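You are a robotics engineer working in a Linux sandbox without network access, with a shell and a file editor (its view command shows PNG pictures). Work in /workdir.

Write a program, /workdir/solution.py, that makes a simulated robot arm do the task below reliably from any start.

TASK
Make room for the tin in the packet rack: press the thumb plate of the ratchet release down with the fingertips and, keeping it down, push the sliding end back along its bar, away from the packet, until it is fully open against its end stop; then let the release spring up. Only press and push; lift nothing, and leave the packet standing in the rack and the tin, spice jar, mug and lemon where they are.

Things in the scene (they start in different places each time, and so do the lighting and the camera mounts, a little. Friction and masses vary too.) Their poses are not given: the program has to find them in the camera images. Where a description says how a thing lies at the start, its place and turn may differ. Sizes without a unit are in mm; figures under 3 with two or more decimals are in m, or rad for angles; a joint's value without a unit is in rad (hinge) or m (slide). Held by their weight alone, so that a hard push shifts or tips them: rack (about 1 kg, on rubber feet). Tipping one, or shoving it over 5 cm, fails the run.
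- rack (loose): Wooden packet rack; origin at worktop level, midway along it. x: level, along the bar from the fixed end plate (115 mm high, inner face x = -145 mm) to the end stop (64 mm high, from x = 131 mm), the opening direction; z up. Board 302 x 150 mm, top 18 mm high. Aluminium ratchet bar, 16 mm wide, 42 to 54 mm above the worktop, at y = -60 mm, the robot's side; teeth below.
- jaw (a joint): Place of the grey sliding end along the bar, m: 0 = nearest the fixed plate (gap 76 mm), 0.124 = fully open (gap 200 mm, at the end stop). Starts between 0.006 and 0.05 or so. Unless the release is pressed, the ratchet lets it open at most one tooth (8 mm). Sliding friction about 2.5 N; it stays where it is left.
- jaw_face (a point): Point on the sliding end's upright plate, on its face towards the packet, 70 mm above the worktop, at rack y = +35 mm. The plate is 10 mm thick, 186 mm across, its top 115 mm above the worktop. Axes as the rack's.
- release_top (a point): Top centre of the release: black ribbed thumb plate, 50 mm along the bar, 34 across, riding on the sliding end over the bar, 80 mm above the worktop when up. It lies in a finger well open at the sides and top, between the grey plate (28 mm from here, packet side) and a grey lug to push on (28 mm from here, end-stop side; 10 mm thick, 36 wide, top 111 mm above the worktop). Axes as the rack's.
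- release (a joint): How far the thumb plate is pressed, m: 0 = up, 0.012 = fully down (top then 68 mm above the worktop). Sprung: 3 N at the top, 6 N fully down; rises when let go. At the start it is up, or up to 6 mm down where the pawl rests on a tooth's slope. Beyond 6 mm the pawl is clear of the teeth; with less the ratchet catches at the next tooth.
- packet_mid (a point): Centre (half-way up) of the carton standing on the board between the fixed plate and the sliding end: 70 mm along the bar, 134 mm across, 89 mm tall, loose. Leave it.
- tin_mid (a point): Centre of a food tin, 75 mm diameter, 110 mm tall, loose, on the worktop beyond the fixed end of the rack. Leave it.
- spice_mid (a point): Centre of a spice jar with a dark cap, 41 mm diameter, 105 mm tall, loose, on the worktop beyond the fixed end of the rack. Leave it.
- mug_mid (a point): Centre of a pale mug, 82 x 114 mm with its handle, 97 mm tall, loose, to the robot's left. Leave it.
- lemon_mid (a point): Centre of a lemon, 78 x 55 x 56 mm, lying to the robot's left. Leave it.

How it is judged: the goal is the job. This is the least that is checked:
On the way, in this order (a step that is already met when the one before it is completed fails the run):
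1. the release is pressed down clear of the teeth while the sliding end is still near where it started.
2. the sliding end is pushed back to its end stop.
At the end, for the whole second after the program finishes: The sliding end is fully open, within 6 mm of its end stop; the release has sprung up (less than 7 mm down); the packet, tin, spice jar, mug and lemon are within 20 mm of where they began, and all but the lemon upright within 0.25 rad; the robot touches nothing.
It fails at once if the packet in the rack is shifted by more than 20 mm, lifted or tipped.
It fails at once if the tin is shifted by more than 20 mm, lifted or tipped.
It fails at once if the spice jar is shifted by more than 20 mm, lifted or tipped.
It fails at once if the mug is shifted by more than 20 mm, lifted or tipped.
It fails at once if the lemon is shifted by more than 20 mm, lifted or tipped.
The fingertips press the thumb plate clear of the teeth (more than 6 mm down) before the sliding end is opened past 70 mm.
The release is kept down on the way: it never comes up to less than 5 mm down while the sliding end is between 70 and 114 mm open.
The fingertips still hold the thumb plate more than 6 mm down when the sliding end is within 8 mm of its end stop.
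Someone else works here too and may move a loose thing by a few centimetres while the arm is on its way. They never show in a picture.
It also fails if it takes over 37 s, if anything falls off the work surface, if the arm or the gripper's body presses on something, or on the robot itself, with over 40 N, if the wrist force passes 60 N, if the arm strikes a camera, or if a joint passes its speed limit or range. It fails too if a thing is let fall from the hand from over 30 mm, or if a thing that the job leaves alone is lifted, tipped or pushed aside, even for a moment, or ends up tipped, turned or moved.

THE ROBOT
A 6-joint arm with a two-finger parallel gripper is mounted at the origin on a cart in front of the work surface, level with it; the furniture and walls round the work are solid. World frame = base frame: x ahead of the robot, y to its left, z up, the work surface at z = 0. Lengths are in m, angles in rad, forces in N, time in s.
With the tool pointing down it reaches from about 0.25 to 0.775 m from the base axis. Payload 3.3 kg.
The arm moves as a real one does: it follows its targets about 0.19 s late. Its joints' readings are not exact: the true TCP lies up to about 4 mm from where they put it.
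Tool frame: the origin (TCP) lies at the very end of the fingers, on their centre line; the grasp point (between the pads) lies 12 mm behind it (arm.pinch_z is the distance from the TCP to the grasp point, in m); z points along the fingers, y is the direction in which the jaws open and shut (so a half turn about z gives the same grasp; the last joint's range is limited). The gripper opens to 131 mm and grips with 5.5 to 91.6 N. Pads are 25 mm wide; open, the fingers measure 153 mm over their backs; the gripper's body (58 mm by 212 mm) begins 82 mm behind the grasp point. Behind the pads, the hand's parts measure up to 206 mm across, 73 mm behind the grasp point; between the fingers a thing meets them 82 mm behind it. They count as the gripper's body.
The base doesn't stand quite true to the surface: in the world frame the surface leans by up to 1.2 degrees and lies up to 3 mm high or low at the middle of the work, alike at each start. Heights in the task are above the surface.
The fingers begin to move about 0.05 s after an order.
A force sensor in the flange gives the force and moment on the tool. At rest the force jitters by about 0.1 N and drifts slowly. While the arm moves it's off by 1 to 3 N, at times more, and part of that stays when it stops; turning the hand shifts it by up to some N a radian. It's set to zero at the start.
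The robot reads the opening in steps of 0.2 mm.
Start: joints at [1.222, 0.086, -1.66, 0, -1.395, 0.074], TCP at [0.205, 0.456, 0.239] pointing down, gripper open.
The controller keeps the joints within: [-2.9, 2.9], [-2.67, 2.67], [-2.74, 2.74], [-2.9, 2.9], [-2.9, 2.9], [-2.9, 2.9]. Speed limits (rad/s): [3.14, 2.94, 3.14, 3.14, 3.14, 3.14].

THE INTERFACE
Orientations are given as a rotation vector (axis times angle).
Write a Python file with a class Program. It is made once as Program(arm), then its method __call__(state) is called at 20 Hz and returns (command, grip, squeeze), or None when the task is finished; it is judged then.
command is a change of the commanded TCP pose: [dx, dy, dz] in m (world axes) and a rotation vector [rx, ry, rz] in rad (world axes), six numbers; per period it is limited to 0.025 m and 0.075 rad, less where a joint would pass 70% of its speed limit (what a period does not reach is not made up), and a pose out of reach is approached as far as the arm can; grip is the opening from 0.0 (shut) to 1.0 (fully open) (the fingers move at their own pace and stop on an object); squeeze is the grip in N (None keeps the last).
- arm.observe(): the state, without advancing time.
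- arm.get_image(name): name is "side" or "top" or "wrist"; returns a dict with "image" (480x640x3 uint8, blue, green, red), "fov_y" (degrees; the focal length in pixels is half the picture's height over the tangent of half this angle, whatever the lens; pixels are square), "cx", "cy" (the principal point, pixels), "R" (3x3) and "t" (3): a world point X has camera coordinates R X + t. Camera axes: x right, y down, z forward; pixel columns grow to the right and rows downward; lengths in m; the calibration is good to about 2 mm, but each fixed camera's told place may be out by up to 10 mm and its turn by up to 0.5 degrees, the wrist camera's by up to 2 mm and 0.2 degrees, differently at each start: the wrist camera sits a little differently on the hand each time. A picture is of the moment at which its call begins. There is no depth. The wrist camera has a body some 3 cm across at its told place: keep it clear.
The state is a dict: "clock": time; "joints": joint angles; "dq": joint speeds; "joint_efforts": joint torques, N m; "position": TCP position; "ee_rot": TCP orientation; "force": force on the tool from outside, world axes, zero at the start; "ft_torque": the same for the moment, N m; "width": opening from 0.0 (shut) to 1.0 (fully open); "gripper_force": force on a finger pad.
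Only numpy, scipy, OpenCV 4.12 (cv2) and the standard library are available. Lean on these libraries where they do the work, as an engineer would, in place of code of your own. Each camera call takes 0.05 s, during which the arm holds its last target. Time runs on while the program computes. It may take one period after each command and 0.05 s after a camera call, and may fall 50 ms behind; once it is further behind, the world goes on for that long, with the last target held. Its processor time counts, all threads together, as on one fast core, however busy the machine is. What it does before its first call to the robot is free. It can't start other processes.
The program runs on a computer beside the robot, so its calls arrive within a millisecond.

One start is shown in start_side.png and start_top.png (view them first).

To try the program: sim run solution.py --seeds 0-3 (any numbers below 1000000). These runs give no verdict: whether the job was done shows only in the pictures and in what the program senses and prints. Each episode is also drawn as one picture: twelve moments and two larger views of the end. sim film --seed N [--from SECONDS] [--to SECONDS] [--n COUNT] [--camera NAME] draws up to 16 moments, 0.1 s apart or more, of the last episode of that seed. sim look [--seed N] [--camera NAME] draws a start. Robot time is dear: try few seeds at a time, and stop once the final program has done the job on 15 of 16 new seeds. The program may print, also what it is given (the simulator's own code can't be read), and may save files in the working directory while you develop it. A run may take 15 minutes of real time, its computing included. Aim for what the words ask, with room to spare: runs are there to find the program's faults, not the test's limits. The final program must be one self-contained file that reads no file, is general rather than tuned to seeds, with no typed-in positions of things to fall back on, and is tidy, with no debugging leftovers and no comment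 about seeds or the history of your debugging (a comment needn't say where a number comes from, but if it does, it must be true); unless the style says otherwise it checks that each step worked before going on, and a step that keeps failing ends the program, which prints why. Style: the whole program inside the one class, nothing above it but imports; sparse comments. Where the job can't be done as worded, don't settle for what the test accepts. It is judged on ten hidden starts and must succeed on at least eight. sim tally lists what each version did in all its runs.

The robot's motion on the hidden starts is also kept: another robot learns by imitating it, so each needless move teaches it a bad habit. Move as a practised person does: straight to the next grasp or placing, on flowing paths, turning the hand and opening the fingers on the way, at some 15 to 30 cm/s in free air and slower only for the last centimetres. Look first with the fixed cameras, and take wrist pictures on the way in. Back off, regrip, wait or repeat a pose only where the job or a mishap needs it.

View /workdir/start_side.png

View /workdir/start_top.png

```bash
cd /workdir; ls -la; sim --help; nproc; python3 -c "import cv2,scipy,numpy;print(cv2.__version__,scipy.__version__,numpy.__version__)"
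```

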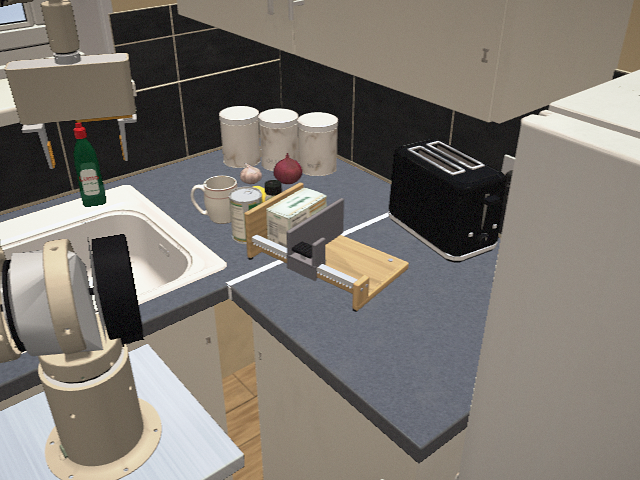

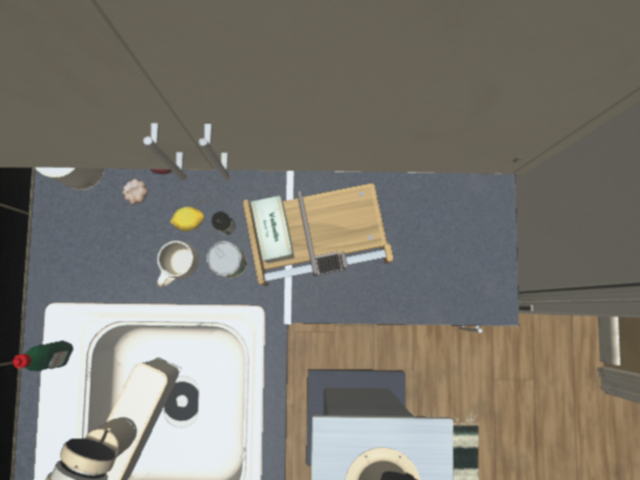

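```text
total 832
drwxr-xr-x  3 agent agent   4096 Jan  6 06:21 .
drwxr-xr-x 23 root  root    4096 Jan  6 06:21 ..
drwxr-xr-x  2 agent agent   4096 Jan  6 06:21 pics
-rw-r--r--  1 agent agent 516522 Jan  1  1970 start_side.png
-rw-r--r--  1 agent agent 316505 Jan  1  1970 start_top.png
usage: sim [-h] {run,look,film,tally} ...

positional arguments:
  {run,look,film,tally}

options:
  -h, --help            show this help message and exit
4
4.12.0 1.16.1 2.3.5
```

```bash
cd /workdir; sim run --help; sim look --help; sim film --help; sim tally --help; ls -la pics
python3 -c "
import cv2
a=cv2.imread('start_side.png');b=cv2.imread('start_top.png')
print(a.shape,b.shape)
A=cv2.resize(a[165:325,215:425],None,fx=4,fy=4,interpolation=cv2.INTER_CUBIC)
B=cv2.resize(b[155:315,210:420],None,fx=4,fy=4,interpolation=cv2.INTER_CUBIC)
cv2.imwrite('/tmp/z.png',cv2.hconcat([A,B]))"
```

View /tmp/z.png

```text
usage: sim run [-h] [--seeds SEEDS] [--film] program

positional arguments:
  program

options:
  -h, --help     show this help message and exit
  --seeds SEEDS
  --film
usage: sim look [-h] [--seed SEED] [--camera CAMERA]

options:
  -h, --help       show this help message and exit
  --seed SEED
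  --camera CAMERA
usage: sim film [-h] [--seed SEED] [--from START] [--to STOP] [--n N]
                [--camera CAMERA]

options:
  -h, --help       show this help message and exit
  --seed SEED
  --from START
  --to STOP
  --n N
  --camera CAMERA
usage: sim tally [-h] [program]

positional arguments:
  program

options:
  -h, --help  show this help message and exit
total 8
drwxr-xr-x 2 agent agent 4096 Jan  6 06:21 .
drwxr-xr-x 3 agent agent 4096 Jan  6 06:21 ..
(480, 640, 3) (480, 640, 3)
```

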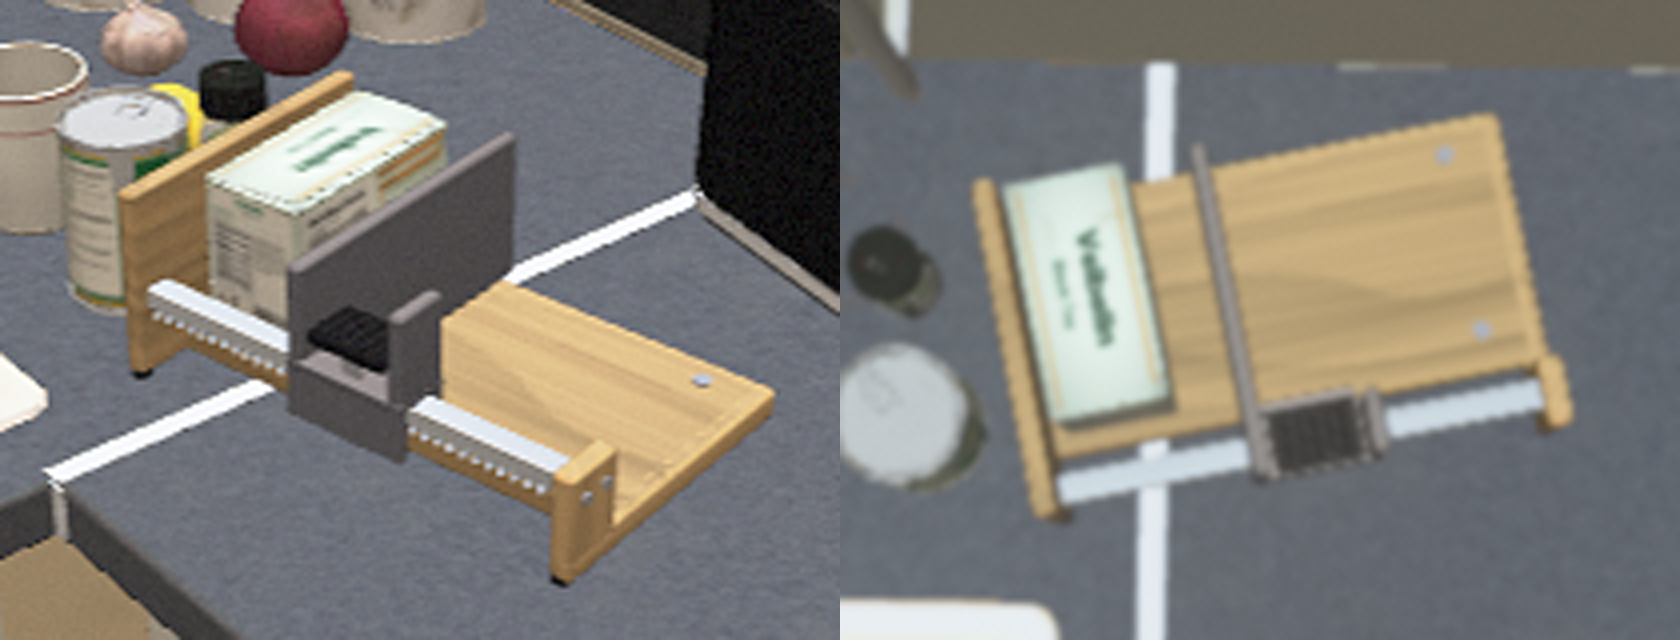

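```bash
cd /workdir; mkdir -p data; cat > probe0.py <<'E'
import numpy as np, pickle, os, time
class Program:
    def __init__(s, arm):
        s.arm=arm
    def __call__(s, st):
        d={n:s.arm.get_image(n) for n in ("top","side","wrist")}
        d['st']=st
        k=len(os.listdir('data'))
        pickle.dump(d,open('data/s%03d_%d.pkl'%(k,os.getpid()),'wb'))
        print(k,os.getpid(),st, [a for a in dir(s.arm) if not a.startswith('_')], s.arm.pinch_z)
        for n in ("top","side","wrist"):
            print(n,{k:v for k,v in d[n].items() if k!='image'}, -np.array(d[n]['R']).T@d[n]['t'])
        return None
E
time sim run probe0.py --seeds 0-5 | cut -c1-400; ls data pics
```

```text
seed 0: ran (1.45 s)
  peaks (forces smoothed over 0.04 s; joint_speed as a share of its limit): {'wrist_N': 0.02, 'joint_speed': 0.0}
  printed:
    1 909 {'clock': 0.0, 'joints': array([ 1.22199362e+00,  8.64854965e-02, -1.66077450e+00,  1.16174723e-04,
           -1.39520744e+00,  7.39779801e-02]), 'dq': array([ 2.12385671e-04, -4.09523216e-05, -3.72457781e-04, -3.82070474e-04,
            2.66726210e-04, -6.14117355e-04]), 'joint_efforts': array([-6.55389416e-02, -2.80408406e+01,  2.31446076e+01, -1.00561902e+00,
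            4.82748953e-02,  1.33626122e-02]), 'position': array([0.20503674, 0.45576996, 0.23808579]), 'ee_rot': array([ 2.63774458e+00,  1.70562662e+00, -1.20385009e-03]), 'force': array([0., 0., 0.]), 'ft_torque': array([-6.93017145e-05, -9.75097264e-04,  5.89846476e-04]), 'gripper_force': 0.0, 'width': 0.9998856533008081} ['PlanningError', 'get_image', 'observe', 'pinch_z'] 0.0115
    top {'fov_y': 44.27941144224281, 'cx': 314.2176964273904, 'cy': 238.62764941029042, 'R': array([[-1.45863017e-04, -9.99916889e-01,  1.28916289e-02],
           [-9.93951120e-01, -1.27083218e-03, -1.09816012e-01],
           [ 1.09823268e-01, -1.28296670e-02, -9.93868326e-01]]), 't': array([0.1890236 , 0.57229713, 1.3335473 ])} [0.42240843 0.20684416 1.38578099]
    side {'fov_y': 41.90157491852714, 'cx': 314.99470947102463, 'cy': 233.49892953632923, 'R': array([[ 0.77232652, -0.63486913, -0.02128211],
           [-0.33803972, -0.38240275, -0.85994028],
           [ 0.5378112 ,  0.67134888, -0.50995077]]), 't': array([-0.31665485,  0.31155061,  0.94811424])} [-0.16002904 -0.71841202  0.74466742]
    wrist {'fov_y': 68.94805394161975, 'cx': 321.63342809593513, 'cy': 242.75190247190227, 'R': array([[ 9.12227043e-01, -4.09684538e-01, -6.33671104e-04],
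           [-3.95504102e-01, -8.81053395e-01,  2.59463718e-01],
           [-1.06856571e-01, -2.36439201e-01, -9.65752648e-01]]), 't': array([0.02150491, 0.44979086, 0.55676521])} [0.21777079 0.53674112 0.42100669]
seed 1: ran (1.45 s)
  peaks (forces smoothed over 0.04 s; joint_speed as a share of its limit): {'wrist_N': 0.02, 'joint_speed': 0.0}
  printed:
    3 912 {'clock': 0.0, 'joints': array([ 1.22200389e+00,  8.64949098e-02, -1.66078882e+00,  1.05950603e-04,
           -1.39520454e+00,  7.40051487e-02]), 'dq': array([-1.98256886e-04,  2.48522042e-04, -2.84874803e-04, -1.59641068e-04,
            1.40941627e-03, -9.59807501e-05]), 'joint_efforts': array([ -0.0582928 , -28.08465799,  23.16114582,  -1.00065665,
             0.08519962,   0.03111368]), 'position': array([0.20503349, 0.45576573, 0.23807495]), 'ee_rot': array([ 2.63774014e+00,  1.70559549e+00, -1.22037757e-03]), 'force': array([0., 0., 0.]), 'ft_torque': array([0.01130193, 0.00753419, 0.00425869]), 'gripper_force': 0.0, 'width': 0.9998856533008081} ['PlanningError', 'get_image', 'observe', 'pinch_z'] 0.0115
    top {'fov_y': 44.27941144224281, 'cx': 314.2176964273904, 'cy': 238.62764941029042, 'R': array([[-0.01904768, -0.99972553,  0.01364019],
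           [-0.99614039,  0.01780669, -0.08594905],
           [ 0.08568258, -0.01522467, -0.99620616]]), 't': array([0.18667009, 0.53052349, 1.34029002])} [0.417192   0.19757746 1.37825694]
    side {'fov_y': 41.90157491852714, 'cx': 314.99470947102463, 'cy': 233.49892953632923, 'R': array([[ 0.77801996, -0.62820047, -0.00700846],
           [-0.34353084, -0.41606638, -0.84194735],
           [ 0.52599573,  0.65745946, -0.53951418]]), 't': array([-0.33225097,  0.30103633,  0.95838549])} [-0.14219353 -0.71356873  0.76819073]
    wrist {'fov_y': 68.94805394161975, 'cx': 321.63342809593513, 'cy': 242.75190247190227, 'R': array([[ 9.12227043e-01, -4.09684538e-01, -6.33671104e-04],
           [-3.95504102e-01, -8.81053395e-01,  2.59463718e-01],
           [-1.06856571e-01, -2.36439201e-01, -9.65752648e-01]]), 't': array([0.02150625, 0.44979104, 0.55676506])} [0.21776962 0.53674179 0.4210065 ]
seed 2: ran (1.45 s)
  peaks (forces smoothed over 0.04 s; joint_speed as a share of its limit): {'wrist_N': 0.02, 'joint_speed': 0.0}
  printed:
    0 913 {'clock': 0.0, 'joints': array([ 1.22201772e+00,  8.64952614e-02, -1.66078222e+00,  1.15216881e-04,
           -1.39521571e+00,  7.40133892e-02]), 'dq': array([-2.72308697e-04, -1.22231066e-04,  5.99833096e-04,  7.93259747e-05,
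            1.12168179e-03, -1.05075837e-03]), 'joint_efforts': array([-6.54189017e-02, -2.81141125e+01,  2.31433018e+01, -1.00628515e+00,
            5.13069109e-02, -2.40732594e-02]), 'position': array([0.20502381, 0.45576858, 0.23807738]), 'ee_rot': array([ 2.63774036e+00,  1.70560305e+00, -1.23518157e-03]), 'force': array([0., 0., 0.]), 'ft_torque': array([-0.0001735 ,  0.00164192,  0.00123816]), 'gripper_force': 0.0, 'width': 0.9998856533008081} ['PlanningError', 'get_image', 'observe', 'pinch_z'] 0.0115
    top {'fov_y': 44.27941144224281, 'cx': 314.2176964273904, 'cy': 238.62764941029042, 'R': array([[-0.02992086, -0.99954323,  0.00425198],
           [-0.9936594 ,  0.02928296, -0.10855181],
           [ 0.10837772, -0.00747298, -0.9940817 ]]), 't': array([0.19461273, 0.55231807, 1.36068575])} [0.40717101 0.18851871 1.41176044]
    side {'fov_y': 41.90157491852714, 'cx': 314.99470947102463, 'cy': 233.49892953632923, 'R': array([[ 0.7848894 , -0.61946979, -0.01434573],
           [-0.32085574, -0.386511  , -0.86467383],
           [ 0.53009454,  0.68327624, -0.50212883]]), 't': array([-0.32593653,  0.34012358,  0.9450915 ])} [-0.13603311 -0.71620489  0.76397785]
    wrist {'fov_y': 68.94805394161975, 'cx': 321.63342809593513, 'cy': 242.75190247190227, 'R': array([[ 9.12227043e-01, -4.09684538e-01, -6.33671104e-04],
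           [-3.95504102e-01, -8.81053395e-01,  2.59463718e-01],
           [-1.06856571e-01, -2.36439201e-01, -9.65752648e-01]]), 't': array([0.02150838, 0.44979084, 0.55676449])} [0.21776754 0.53674235 0.42100601]
seed 3: ran (1.45 s)
  peaks (forces smoothed over 0.04 s; joint_speed as a share of its limit): {'wrist_N': 0.02, 'joint_speed': 0.0}
  printed:
    2 911 {'clock': 0.0, 'joints': array([ 1.22200776e+00,  8.64934132e-02, -1.66079248e+00,  1.14049601e-04,
           -1.39519071e+00,  7.39997366e-02]), 'dq': array([-0.0003701 ,  0.00044054,  0.0002872 ,  0.00019753,  0.00064456,
           -0.00091131]), 'joint_efforts': array([-9.33860627e-02, -2.81635991e+01,  2.31357738e+01, -9.68796921e-01,
            6.70750452e-02, -4.79526123e-03]), 'position': array([0.20503022, 0.45577051, 0.23807359]), 'ee_rot': array([ 2.63774470e+00,  1.70561313e+00, -1.21333161e-03]), 'force': array([0., 0., 0.]), 'ft_torque': array([-0.00889738,  0.00139358,  0.0067827 ]), 'gripper_force': 0.0, 'width': 0.9998856533008081} ['PlanningError', 'get_image', 'observe', 'pinch_z'] 0.0115
    top {'fov_y': 44.27941144224281, 'cx': 314.2176964273904, 'cy': 238.62764941029042, 'R': array([[-0.01228295, -0.9998767 ,  0.00978297],
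           [-0.99558195,  0.01131818, -0.09321206],
           [ 0.09308985, -0.01088467, -0.99559821]]), 't': array([0.17968077, 0.54895768, 1.36233233])} [0.42192006 0.18827395 1.4057473 ]
    side {'fov_y': 41.90157491852714, 'cx': 314.99470947102463, 'cy': 233.49892953632923, 'R': array([[ 0.79090875, -0.61107724,  0.0323722 ],
           [-0.29529331, -0.4274589 , -0.85444763],
           [ 0.53597128,  0.66623081, -0.518528  ]]), 't': array([-0.33587186,  0.29687175,  0.95846815])} [-0.16040317 -0.71690419  0.76152685]
    wrist {'fov_y': 68.94805394161975, 'cx': 321.63342809593513, 'cy': 242.75190247190227, 'R': array([[ 9.12227043e-01, -4.09684538e-01, -6.33671104e-04],
           [-3.95504102e-01, -8.81053395e-01,  2.59463718e-01],
           [-1.06856571e-01, -2.36439201e-01, -9.65752648e-01]]), 't': array([0.02150594, 0.44979116, 0.5567652 ])} [0.21776997 0.5367418  0.42100661]
seed 4: ran (1.45 s)
  peaks (forces smoothed over 0.04 s; joint_speed as a share of its limit): {'wrist_N': 0.02, 'joint_speed': 0.0}
  printed:
    5 945 {'clock': 0.0, 'joints': array([ 1.22200631e+00,  8.64953423e-02, -1.66078512e+00,  1.22285641e-04,
           -1.39520239e+00,  7.39990364e-02]), 'dq': array([-1.49461062e-04,  2.84459796e-04,  5.33070580e-05, -3.99990397e-04,
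            4.87787732e-04, -4.72863187e-04]), 'joint_efforts': array([-7.12463390e-02, -2.81400389e+01,  2.31356242e+01, -9.93034070e-01,
            2.14235444e-02, -1.82887583e-02]), 'position': array([0.20502786, 0.45577019, 0.23807564]), 'ee_rot': array([ 2.63774882e+00,  1.70561171e+00, -1.22884951e-03]), 'force': array([0., 0., 0.]), 'ft_torque': array([ 0.00157833, -0.002952  ,  0.01381389]), 'gripper_force': 0.0, 'width': 0.9998856533008081} ['PlanningError', 'get_image', 'observe', 'pinch_z'] 0.0115
    top {'fov_y': 44.27941144224281, 'cx': 314.2176964273904, 'cy': 238.62764941029042, 'R': array([[-0.03484015, -0.99928337,  0.01479581],
           [-0.99297913,  0.03293818, -0.11361128],
           [ 0.11304252, -0.01865017, -0.9934151 ]]), 't': array([0.19030787, 0.56644941, 1.3201891 ])} [0.4198653  0.19613543 1.37303507]
    side {'fov_y': 41.90157491852714, 'cx': 314.99470947102463, 'cy': 233.49892953632923, 'R': array([[ 0.77996773, -0.62553091,  0.0190112 ],
           [-0.3115334 , -0.41443581, -0.85509643],
           [ 0.54276816,  0.661025  , -0.51812033]]), 't': array([-0.34216779,  0.31474337,  0.95314797])} [-0.15240547 -0.71365023  0.76948629]
    wrist {'fov_y': 68.94805394161975, 'cx': 321.63342809593513, 'cy': 242.75190247190227, 'R': array([[ 9.12227043e-01, -4.09684538e-01, -6.33671104e-04],
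           [-3.95504102e-01, -8.81053395e-01,  2.59463718e-01],
           [-1.06856571e-01, -2.36439201e-01, -9.65752648e-01]]), 't': array([0.02150611, 0.44979102, 0.55676508])} [0.21776975 0.53674172 0.42100652]
seed 5: ran (1.45 s)
  peaks (forces smoothed over 0.04 s; joint_speed as a share of its limit): {'wrist_N': 0.02, 'joint_speed': 0.0}
  printed:
    4 948 {'clock': 0.0, 'joints': array([ 1.22200853e+00,  8.64844510e-02, -1.66078779e+00,  9.83858005e-05,
           -1.39520044e+00,  7.39861301e-02]), 'dq': array([ 7.67986919e-05,  7.70550249e-04, -6.72928316e-05, -6.64934147e-04,
            9.44882831e-04, -6.23454011e-04]), 'joint_efforts': array([-6.79411236e-02, -2.82012814e+01,  2.31021553e+01, -9.77632855e-01,
            1.24551561e-02,  1.55533478e-02]), 'position': array([0.20503462, 0.45576802, 0.23808101]), 'ee_rot': array([ 2.63772177e+00,  1.70563033e+00, -1.19380483e-03]), 'force': array([0., 0., 0.]), 'ft_torque': array([-0.01329436, -0.00467577, -0.00113419]), 'gripper_force': 0.0, 'width': 0.9998856533008081} ['PlanningError', 'get_image', 'observe', 'pinch_z'] 0.0115
    top {'fov_y': 44.27941144224281, 'cx': 314.2176964273904, 'cy': 238.62764941029042, 'R': array([[-0.0228593 , -0.99965381,  0.01302723],
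           [-0.99250626,  0.02112744, -0.12035342],
           [ 0.12003652, -0.0156808 , -0.99264563]]), 't': array([0.18598815, 0.55681059, 1.35111769])} [0.39470609 0.19534639 1.40577222]
    side {'fov_y': 41.90157491852714, 'cx': 314.99470947102463, 'cy': 233.49892953632923, 'R': array([[ 0.79773664, -0.60274104, -0.01787433],
           [-0.32035524, -0.3985094 , -0.85939675],
           [ 0.51087061,  0.69129841, -0.5109968 ]]), 't': array([-0.31685716,  0.31837413,  0.95380729])} [-0.13251072 -0.7234732   0.75533856]
    wrist {'fov_y': 68.94805394161975, 'cx': 321.63342809593513, 'cy': 242.75190247190227, 'R': array([[ 9.12227043e-01, -4.09684538e-01, -6.33671104e-04],
           [-3.95504102e-01, -8.81053395e-01,  2.59463718e-01],
           [-1.06856571e-01, -2.36439201e-01, -9.65752648e-01]]), 't': array([0.02150754, 0.44979079, 0.55676463])} [0.2177683  0.536742   0.42100615]
6 run
data:
s000_913.pkl
s001_909.pkl
s002_911.pkl
s003_912.pkl
s004_948.pkl
s005_945.pkl

pics:

real	0m24.533s
user	0m0.067s
sys	0m0.020s
```

```bash
cd /workdir; python3 -c "
import cv2,pickle,glob,numpy as np
D=[pickle.load(open(f,'rb')) for f in sorted(glob.glob('data/s*'))]
for n in ('top','side','wrist'):
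  cv2.imwrite('/tmp/%s.png'%n,cv2.vconcat([cv2.hconcat([d[n]['image'] for d in D[i:i+3]]) for i in (0,3)]))
"
```

View /tmp/top.png

View /tmp/side.png

View /tmp/wrist.png

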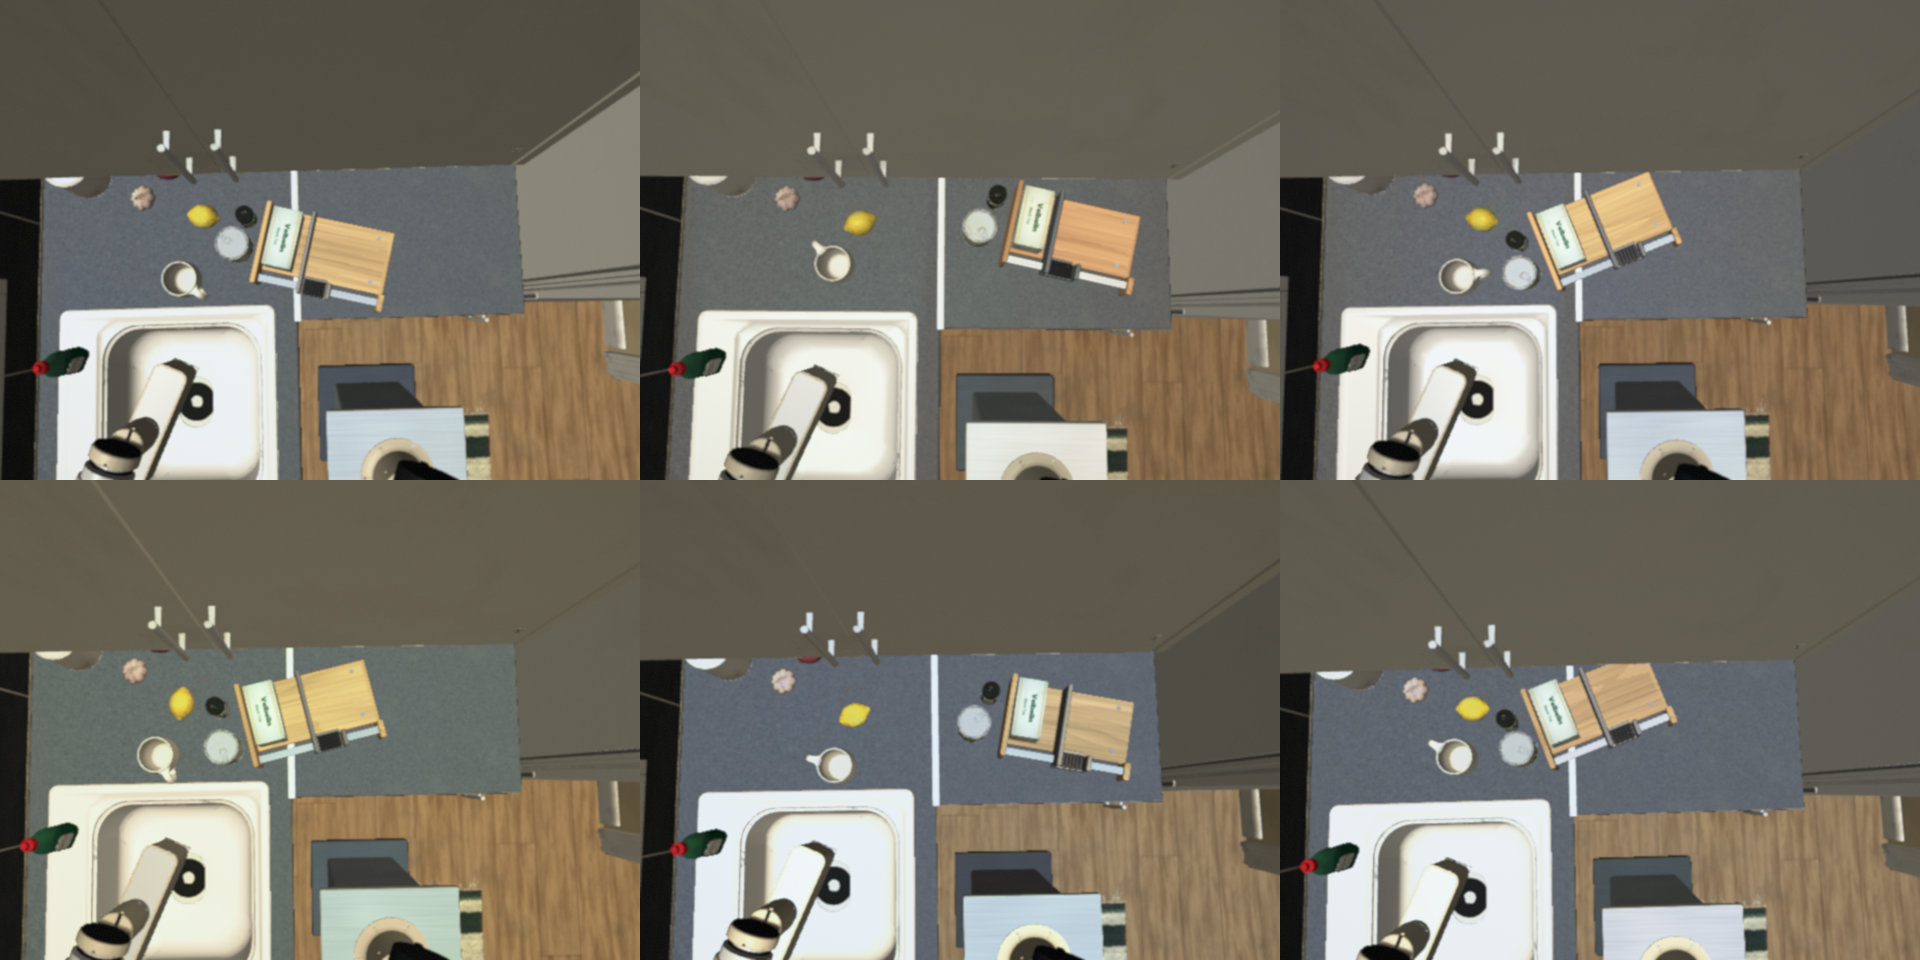

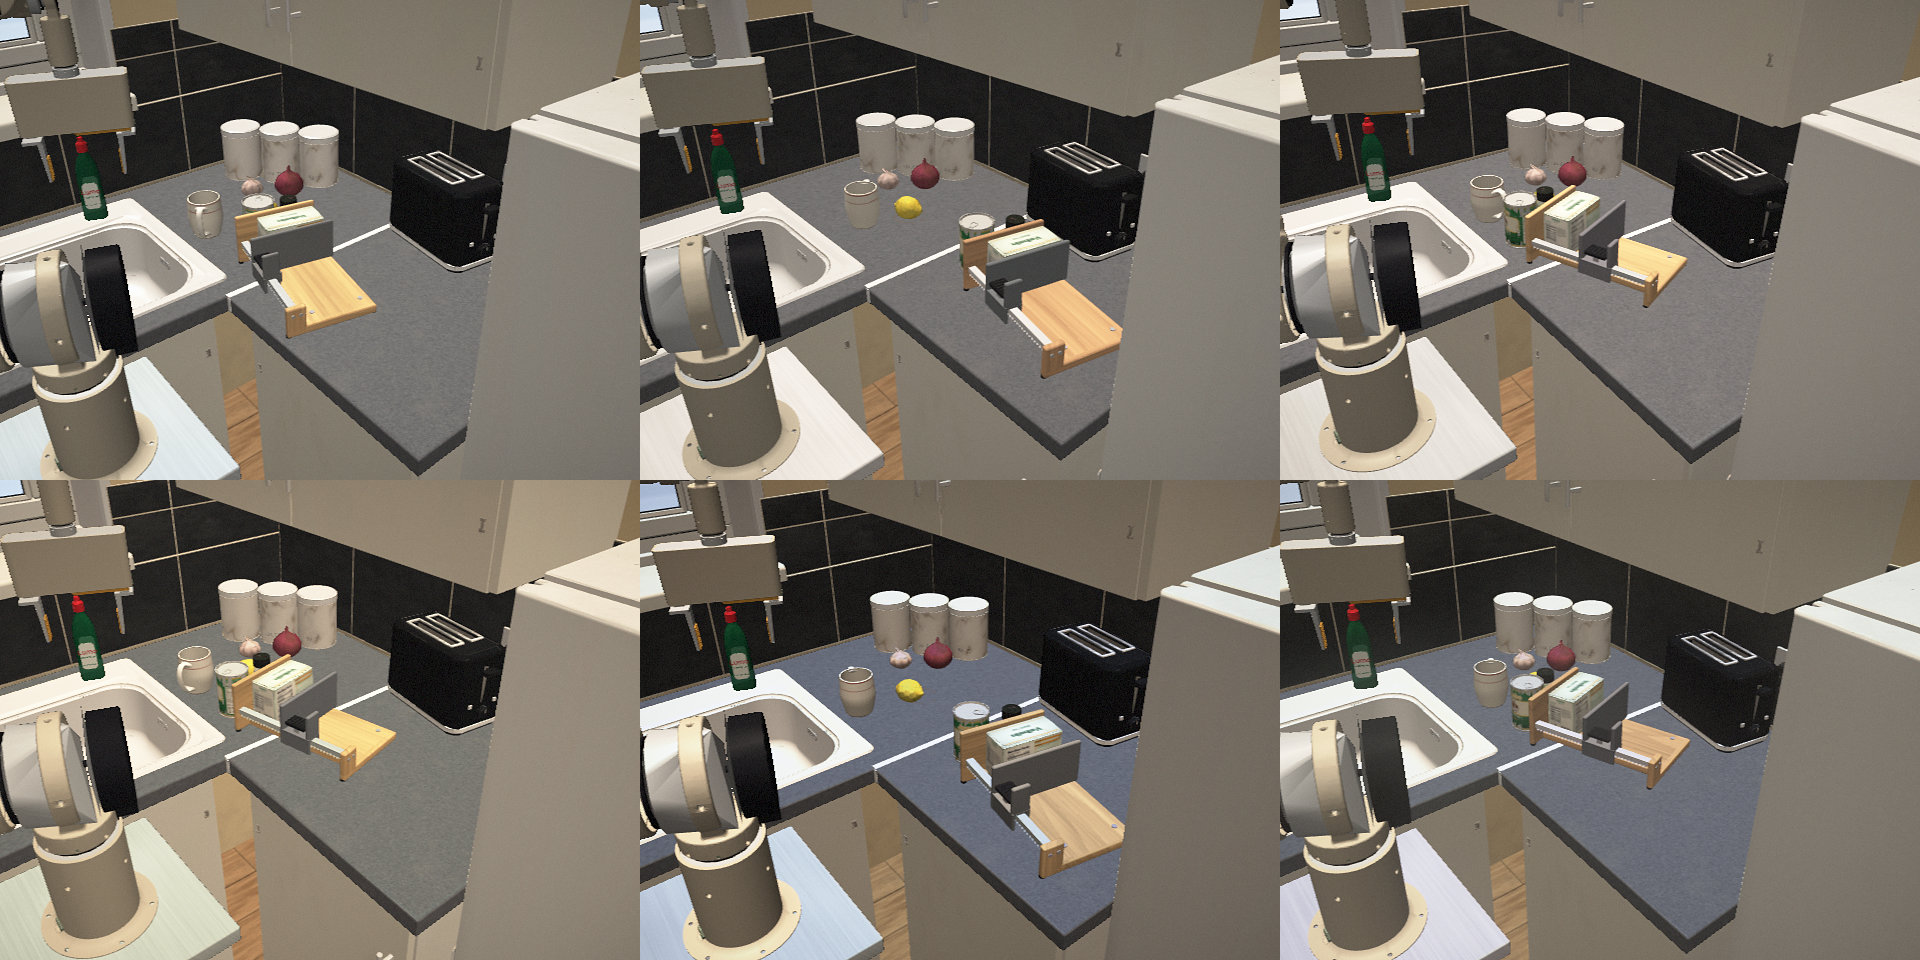

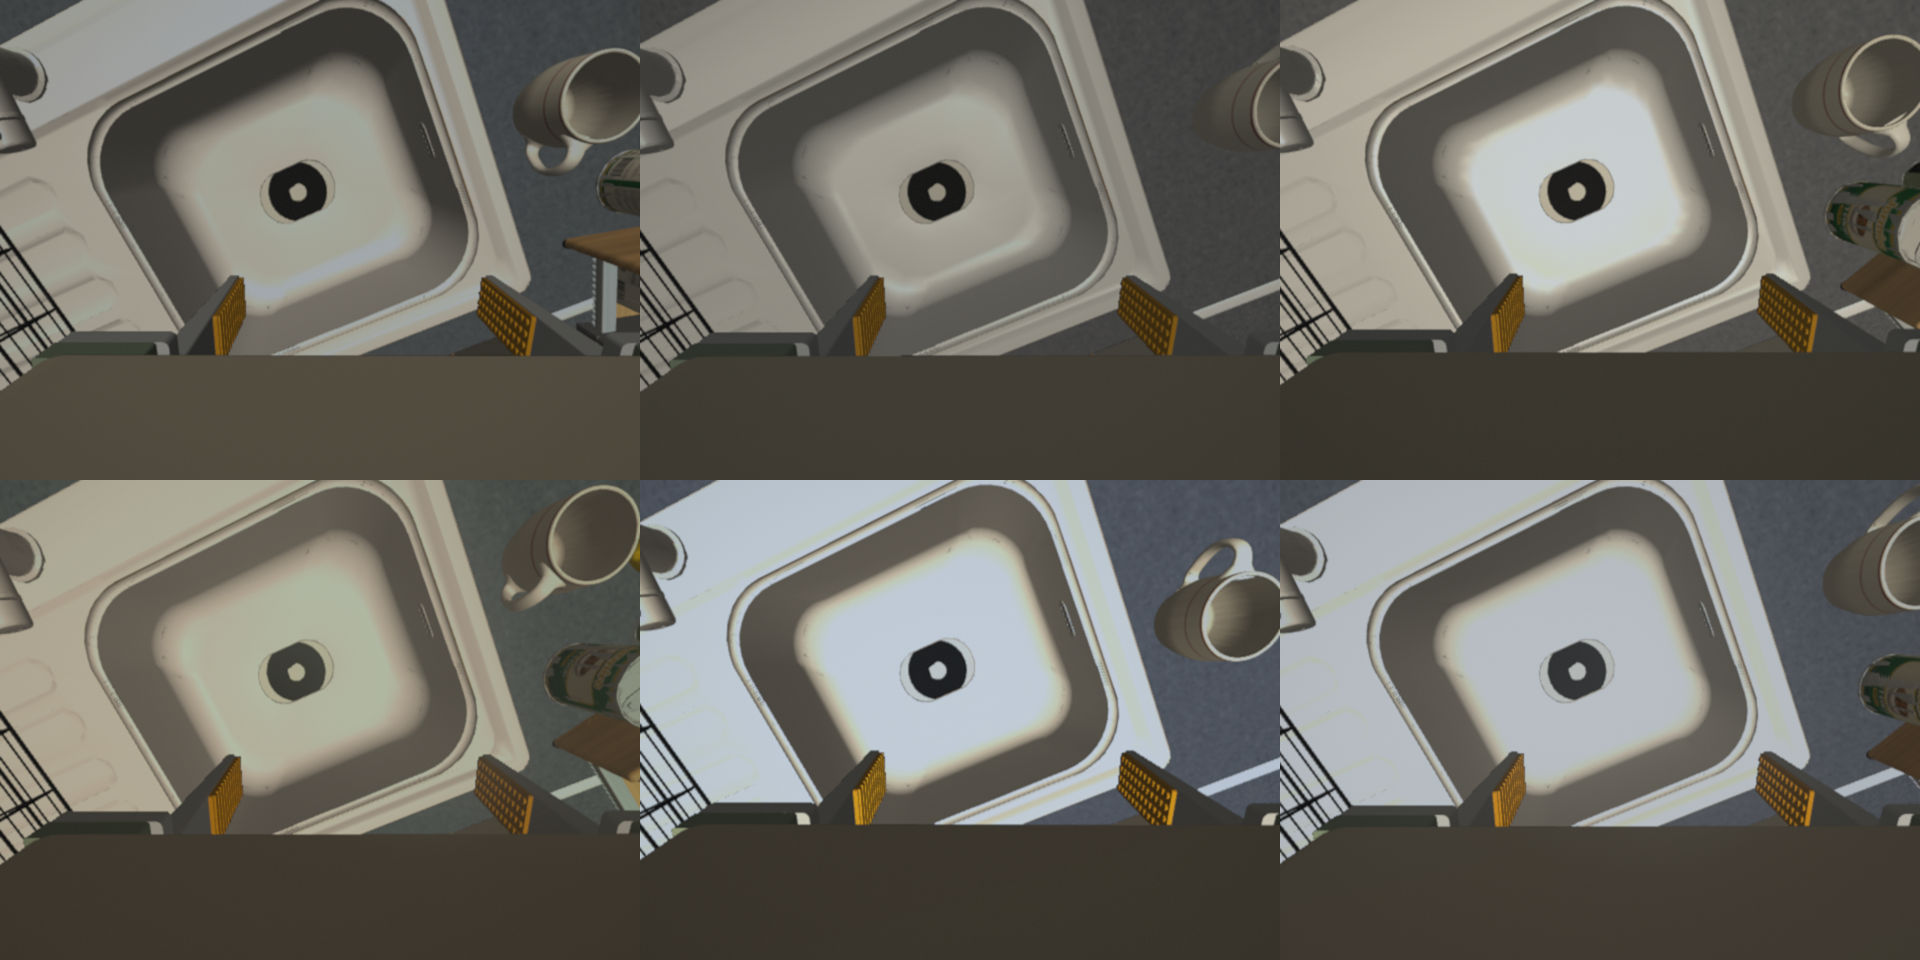

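```bash
cd /workdir; cat > util.py <<'E'
import cv2,pickle,glob,numpy as np
def load(p='data/s*'): return [pickle.load(open(f,'rb')) for f in sorted(glob.glob(p))]
def F(c): return 240/np.tan(np.radians(c['fov_y'])/2)
def ray(c,u,v):
    R=np.array(c['R']);o=-R.T@c['t'];d=R.T@np.array([(u-c['cx'])/F(c),(v-c['cy'])/F(c),1]);return o,d/np.linalg.norm(d)
def plane(c,u,v,val,ax=2):
    o,d=ray(c,u,v);return o+d*(val-o[ax])/d[ax]
def tri(*a):
    A=np.zeros((3,3));b=np.zeros(3)
    for c,u,v in a:
        o,d=ray(c,u,v);M=np.eye(3)-np.outer(d,d);A+=M;b+=M@o
    X=np.linalg.solve(A,b);return X,[proj(c,X)-[u,v] for c,u,v in a]
def proj(c,X):
    P=np.asarray(X)@np.array(c['R']).T+c['t'];return P[...,:2]/P[...,2:]*F(c)+[c['cx'],c['cy']]
E
python3 -c "
from util import *
np.set_printoptions(precision=3,suppress=True)
D=load();d=D[0];T,S=d['top'],d['side']
print('worktop corner',tri((T,523,313),(S,418,461)))
print('seam',tri((T,298,320),(S,230,297)))
print('cupboard corner',tri((T,515,164),(S,494,129)))
print('fridge top corner ray');
for z in (.3,.35,.4,.45,.5,.55): print(plane(S,513,121,z), plane(T,640,287,z),plane(T,640,76,z))
print('fridge bottom',plane(S,466,432,0), plane(T,524,297,0))
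print('toaster',plane(S,392,226,0),plane(S,458,270,0))
print('handles',tri((T,235,179),(S,292,16)),tri((T,190,181),(S,270,12)))
for i,(u,v) in enumerate([(314,288),(422,270),(349,254),(330,261),(434,281),(344,254)]): print(plane(D[i]['top'],u,v,.08))
for i,(u,v) in enumerate([(381,302),(490,286),(398,236),(382,248),(488,291),(393,233)]): print('stop',plane(D[i]['top'],u,v,.064))
cv2.imwrite('/tmp/z.png',cv2.hconcat([cv2.resize(c['image'][:,160:],None,fx=2,fy=2) for c in (T,S)]))
"
```

View /tmp/z.png

```text
worktop corner (array([ 0.367, -0.309,  0.007]), [array([-0.489,  0.636]), array([ 1.27 , -0.191])])
seam (array([0.368, 0.222, 0.006]), [array([-0.032,  0.06 ]), array([ 0.078, -0.005])])
cupboard corner (array([ 0.636, -0.17 ,  0.417]), [array([ 0.552, -0.543]), array([-0.828,  0.277])])
fridge top corner ray
[0.967 0.019 0.3  ] [ 0.419 -0.43   0.3  ] [ 0.83  -0.468  0.3  ]
[ 0.848 -0.06   0.35 ] [ 0.418 -0.403  0.35 ] [ 0.811 -0.438  0.35 ]
[ 0.729 -0.139  0.4  ] [ 0.418 -0.375  0.4  ] [ 0.792 -0.409  0.4  ]
[ 0.61  -0.219  0.45 ] [ 0.417 -0.347  0.45 ] [ 0.773 -0.379  0.45 ]
[ 0.492 -0.298  0.5  ] [ 0.417 -0.319  0.5  ] [ 0.754 -0.35   0.5  ]
[ 0.373 -0.377  0.55 ] [ 0.416 -0.291  0.55 ] [ 0.735 -0.32   0.55 ]
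fridge bottom [ 0.469 -0.313  0.   ] [ 0.406 -0.318  0.   ]
toaster [ 0.84   0.231 -0.   ] [ 0.813 -0.002  0.   ]
handles (array([0.602, 0.299, 0.52 ]), [array([ 0.783, -1.21 ]), array([-1.139,  0.156])]) (array([0.6  , 0.37 , 0.518]), [array([ 0.37, -0.59]), array([-0.532,  0.054])])
[0.441 0.182 0.08 ]
[ 0.497 -0.049  0.08 ]
[0.51  0.096 0.08 ]
[0.479 0.144 0.08 ]
[ 0.453 -0.093  0.08 ]
[0.531 0.108 0.08 ]
stop [0.405 0.031 0.064]
stop [ 0.462 -0.205  0.064]
stop [ 0.551 -0.018  0.064]
stop [0.506 0.026 0.064]
stop [ 0.429 -0.219  0.064]
stop [ 0.576 -0.005  0.064]
```

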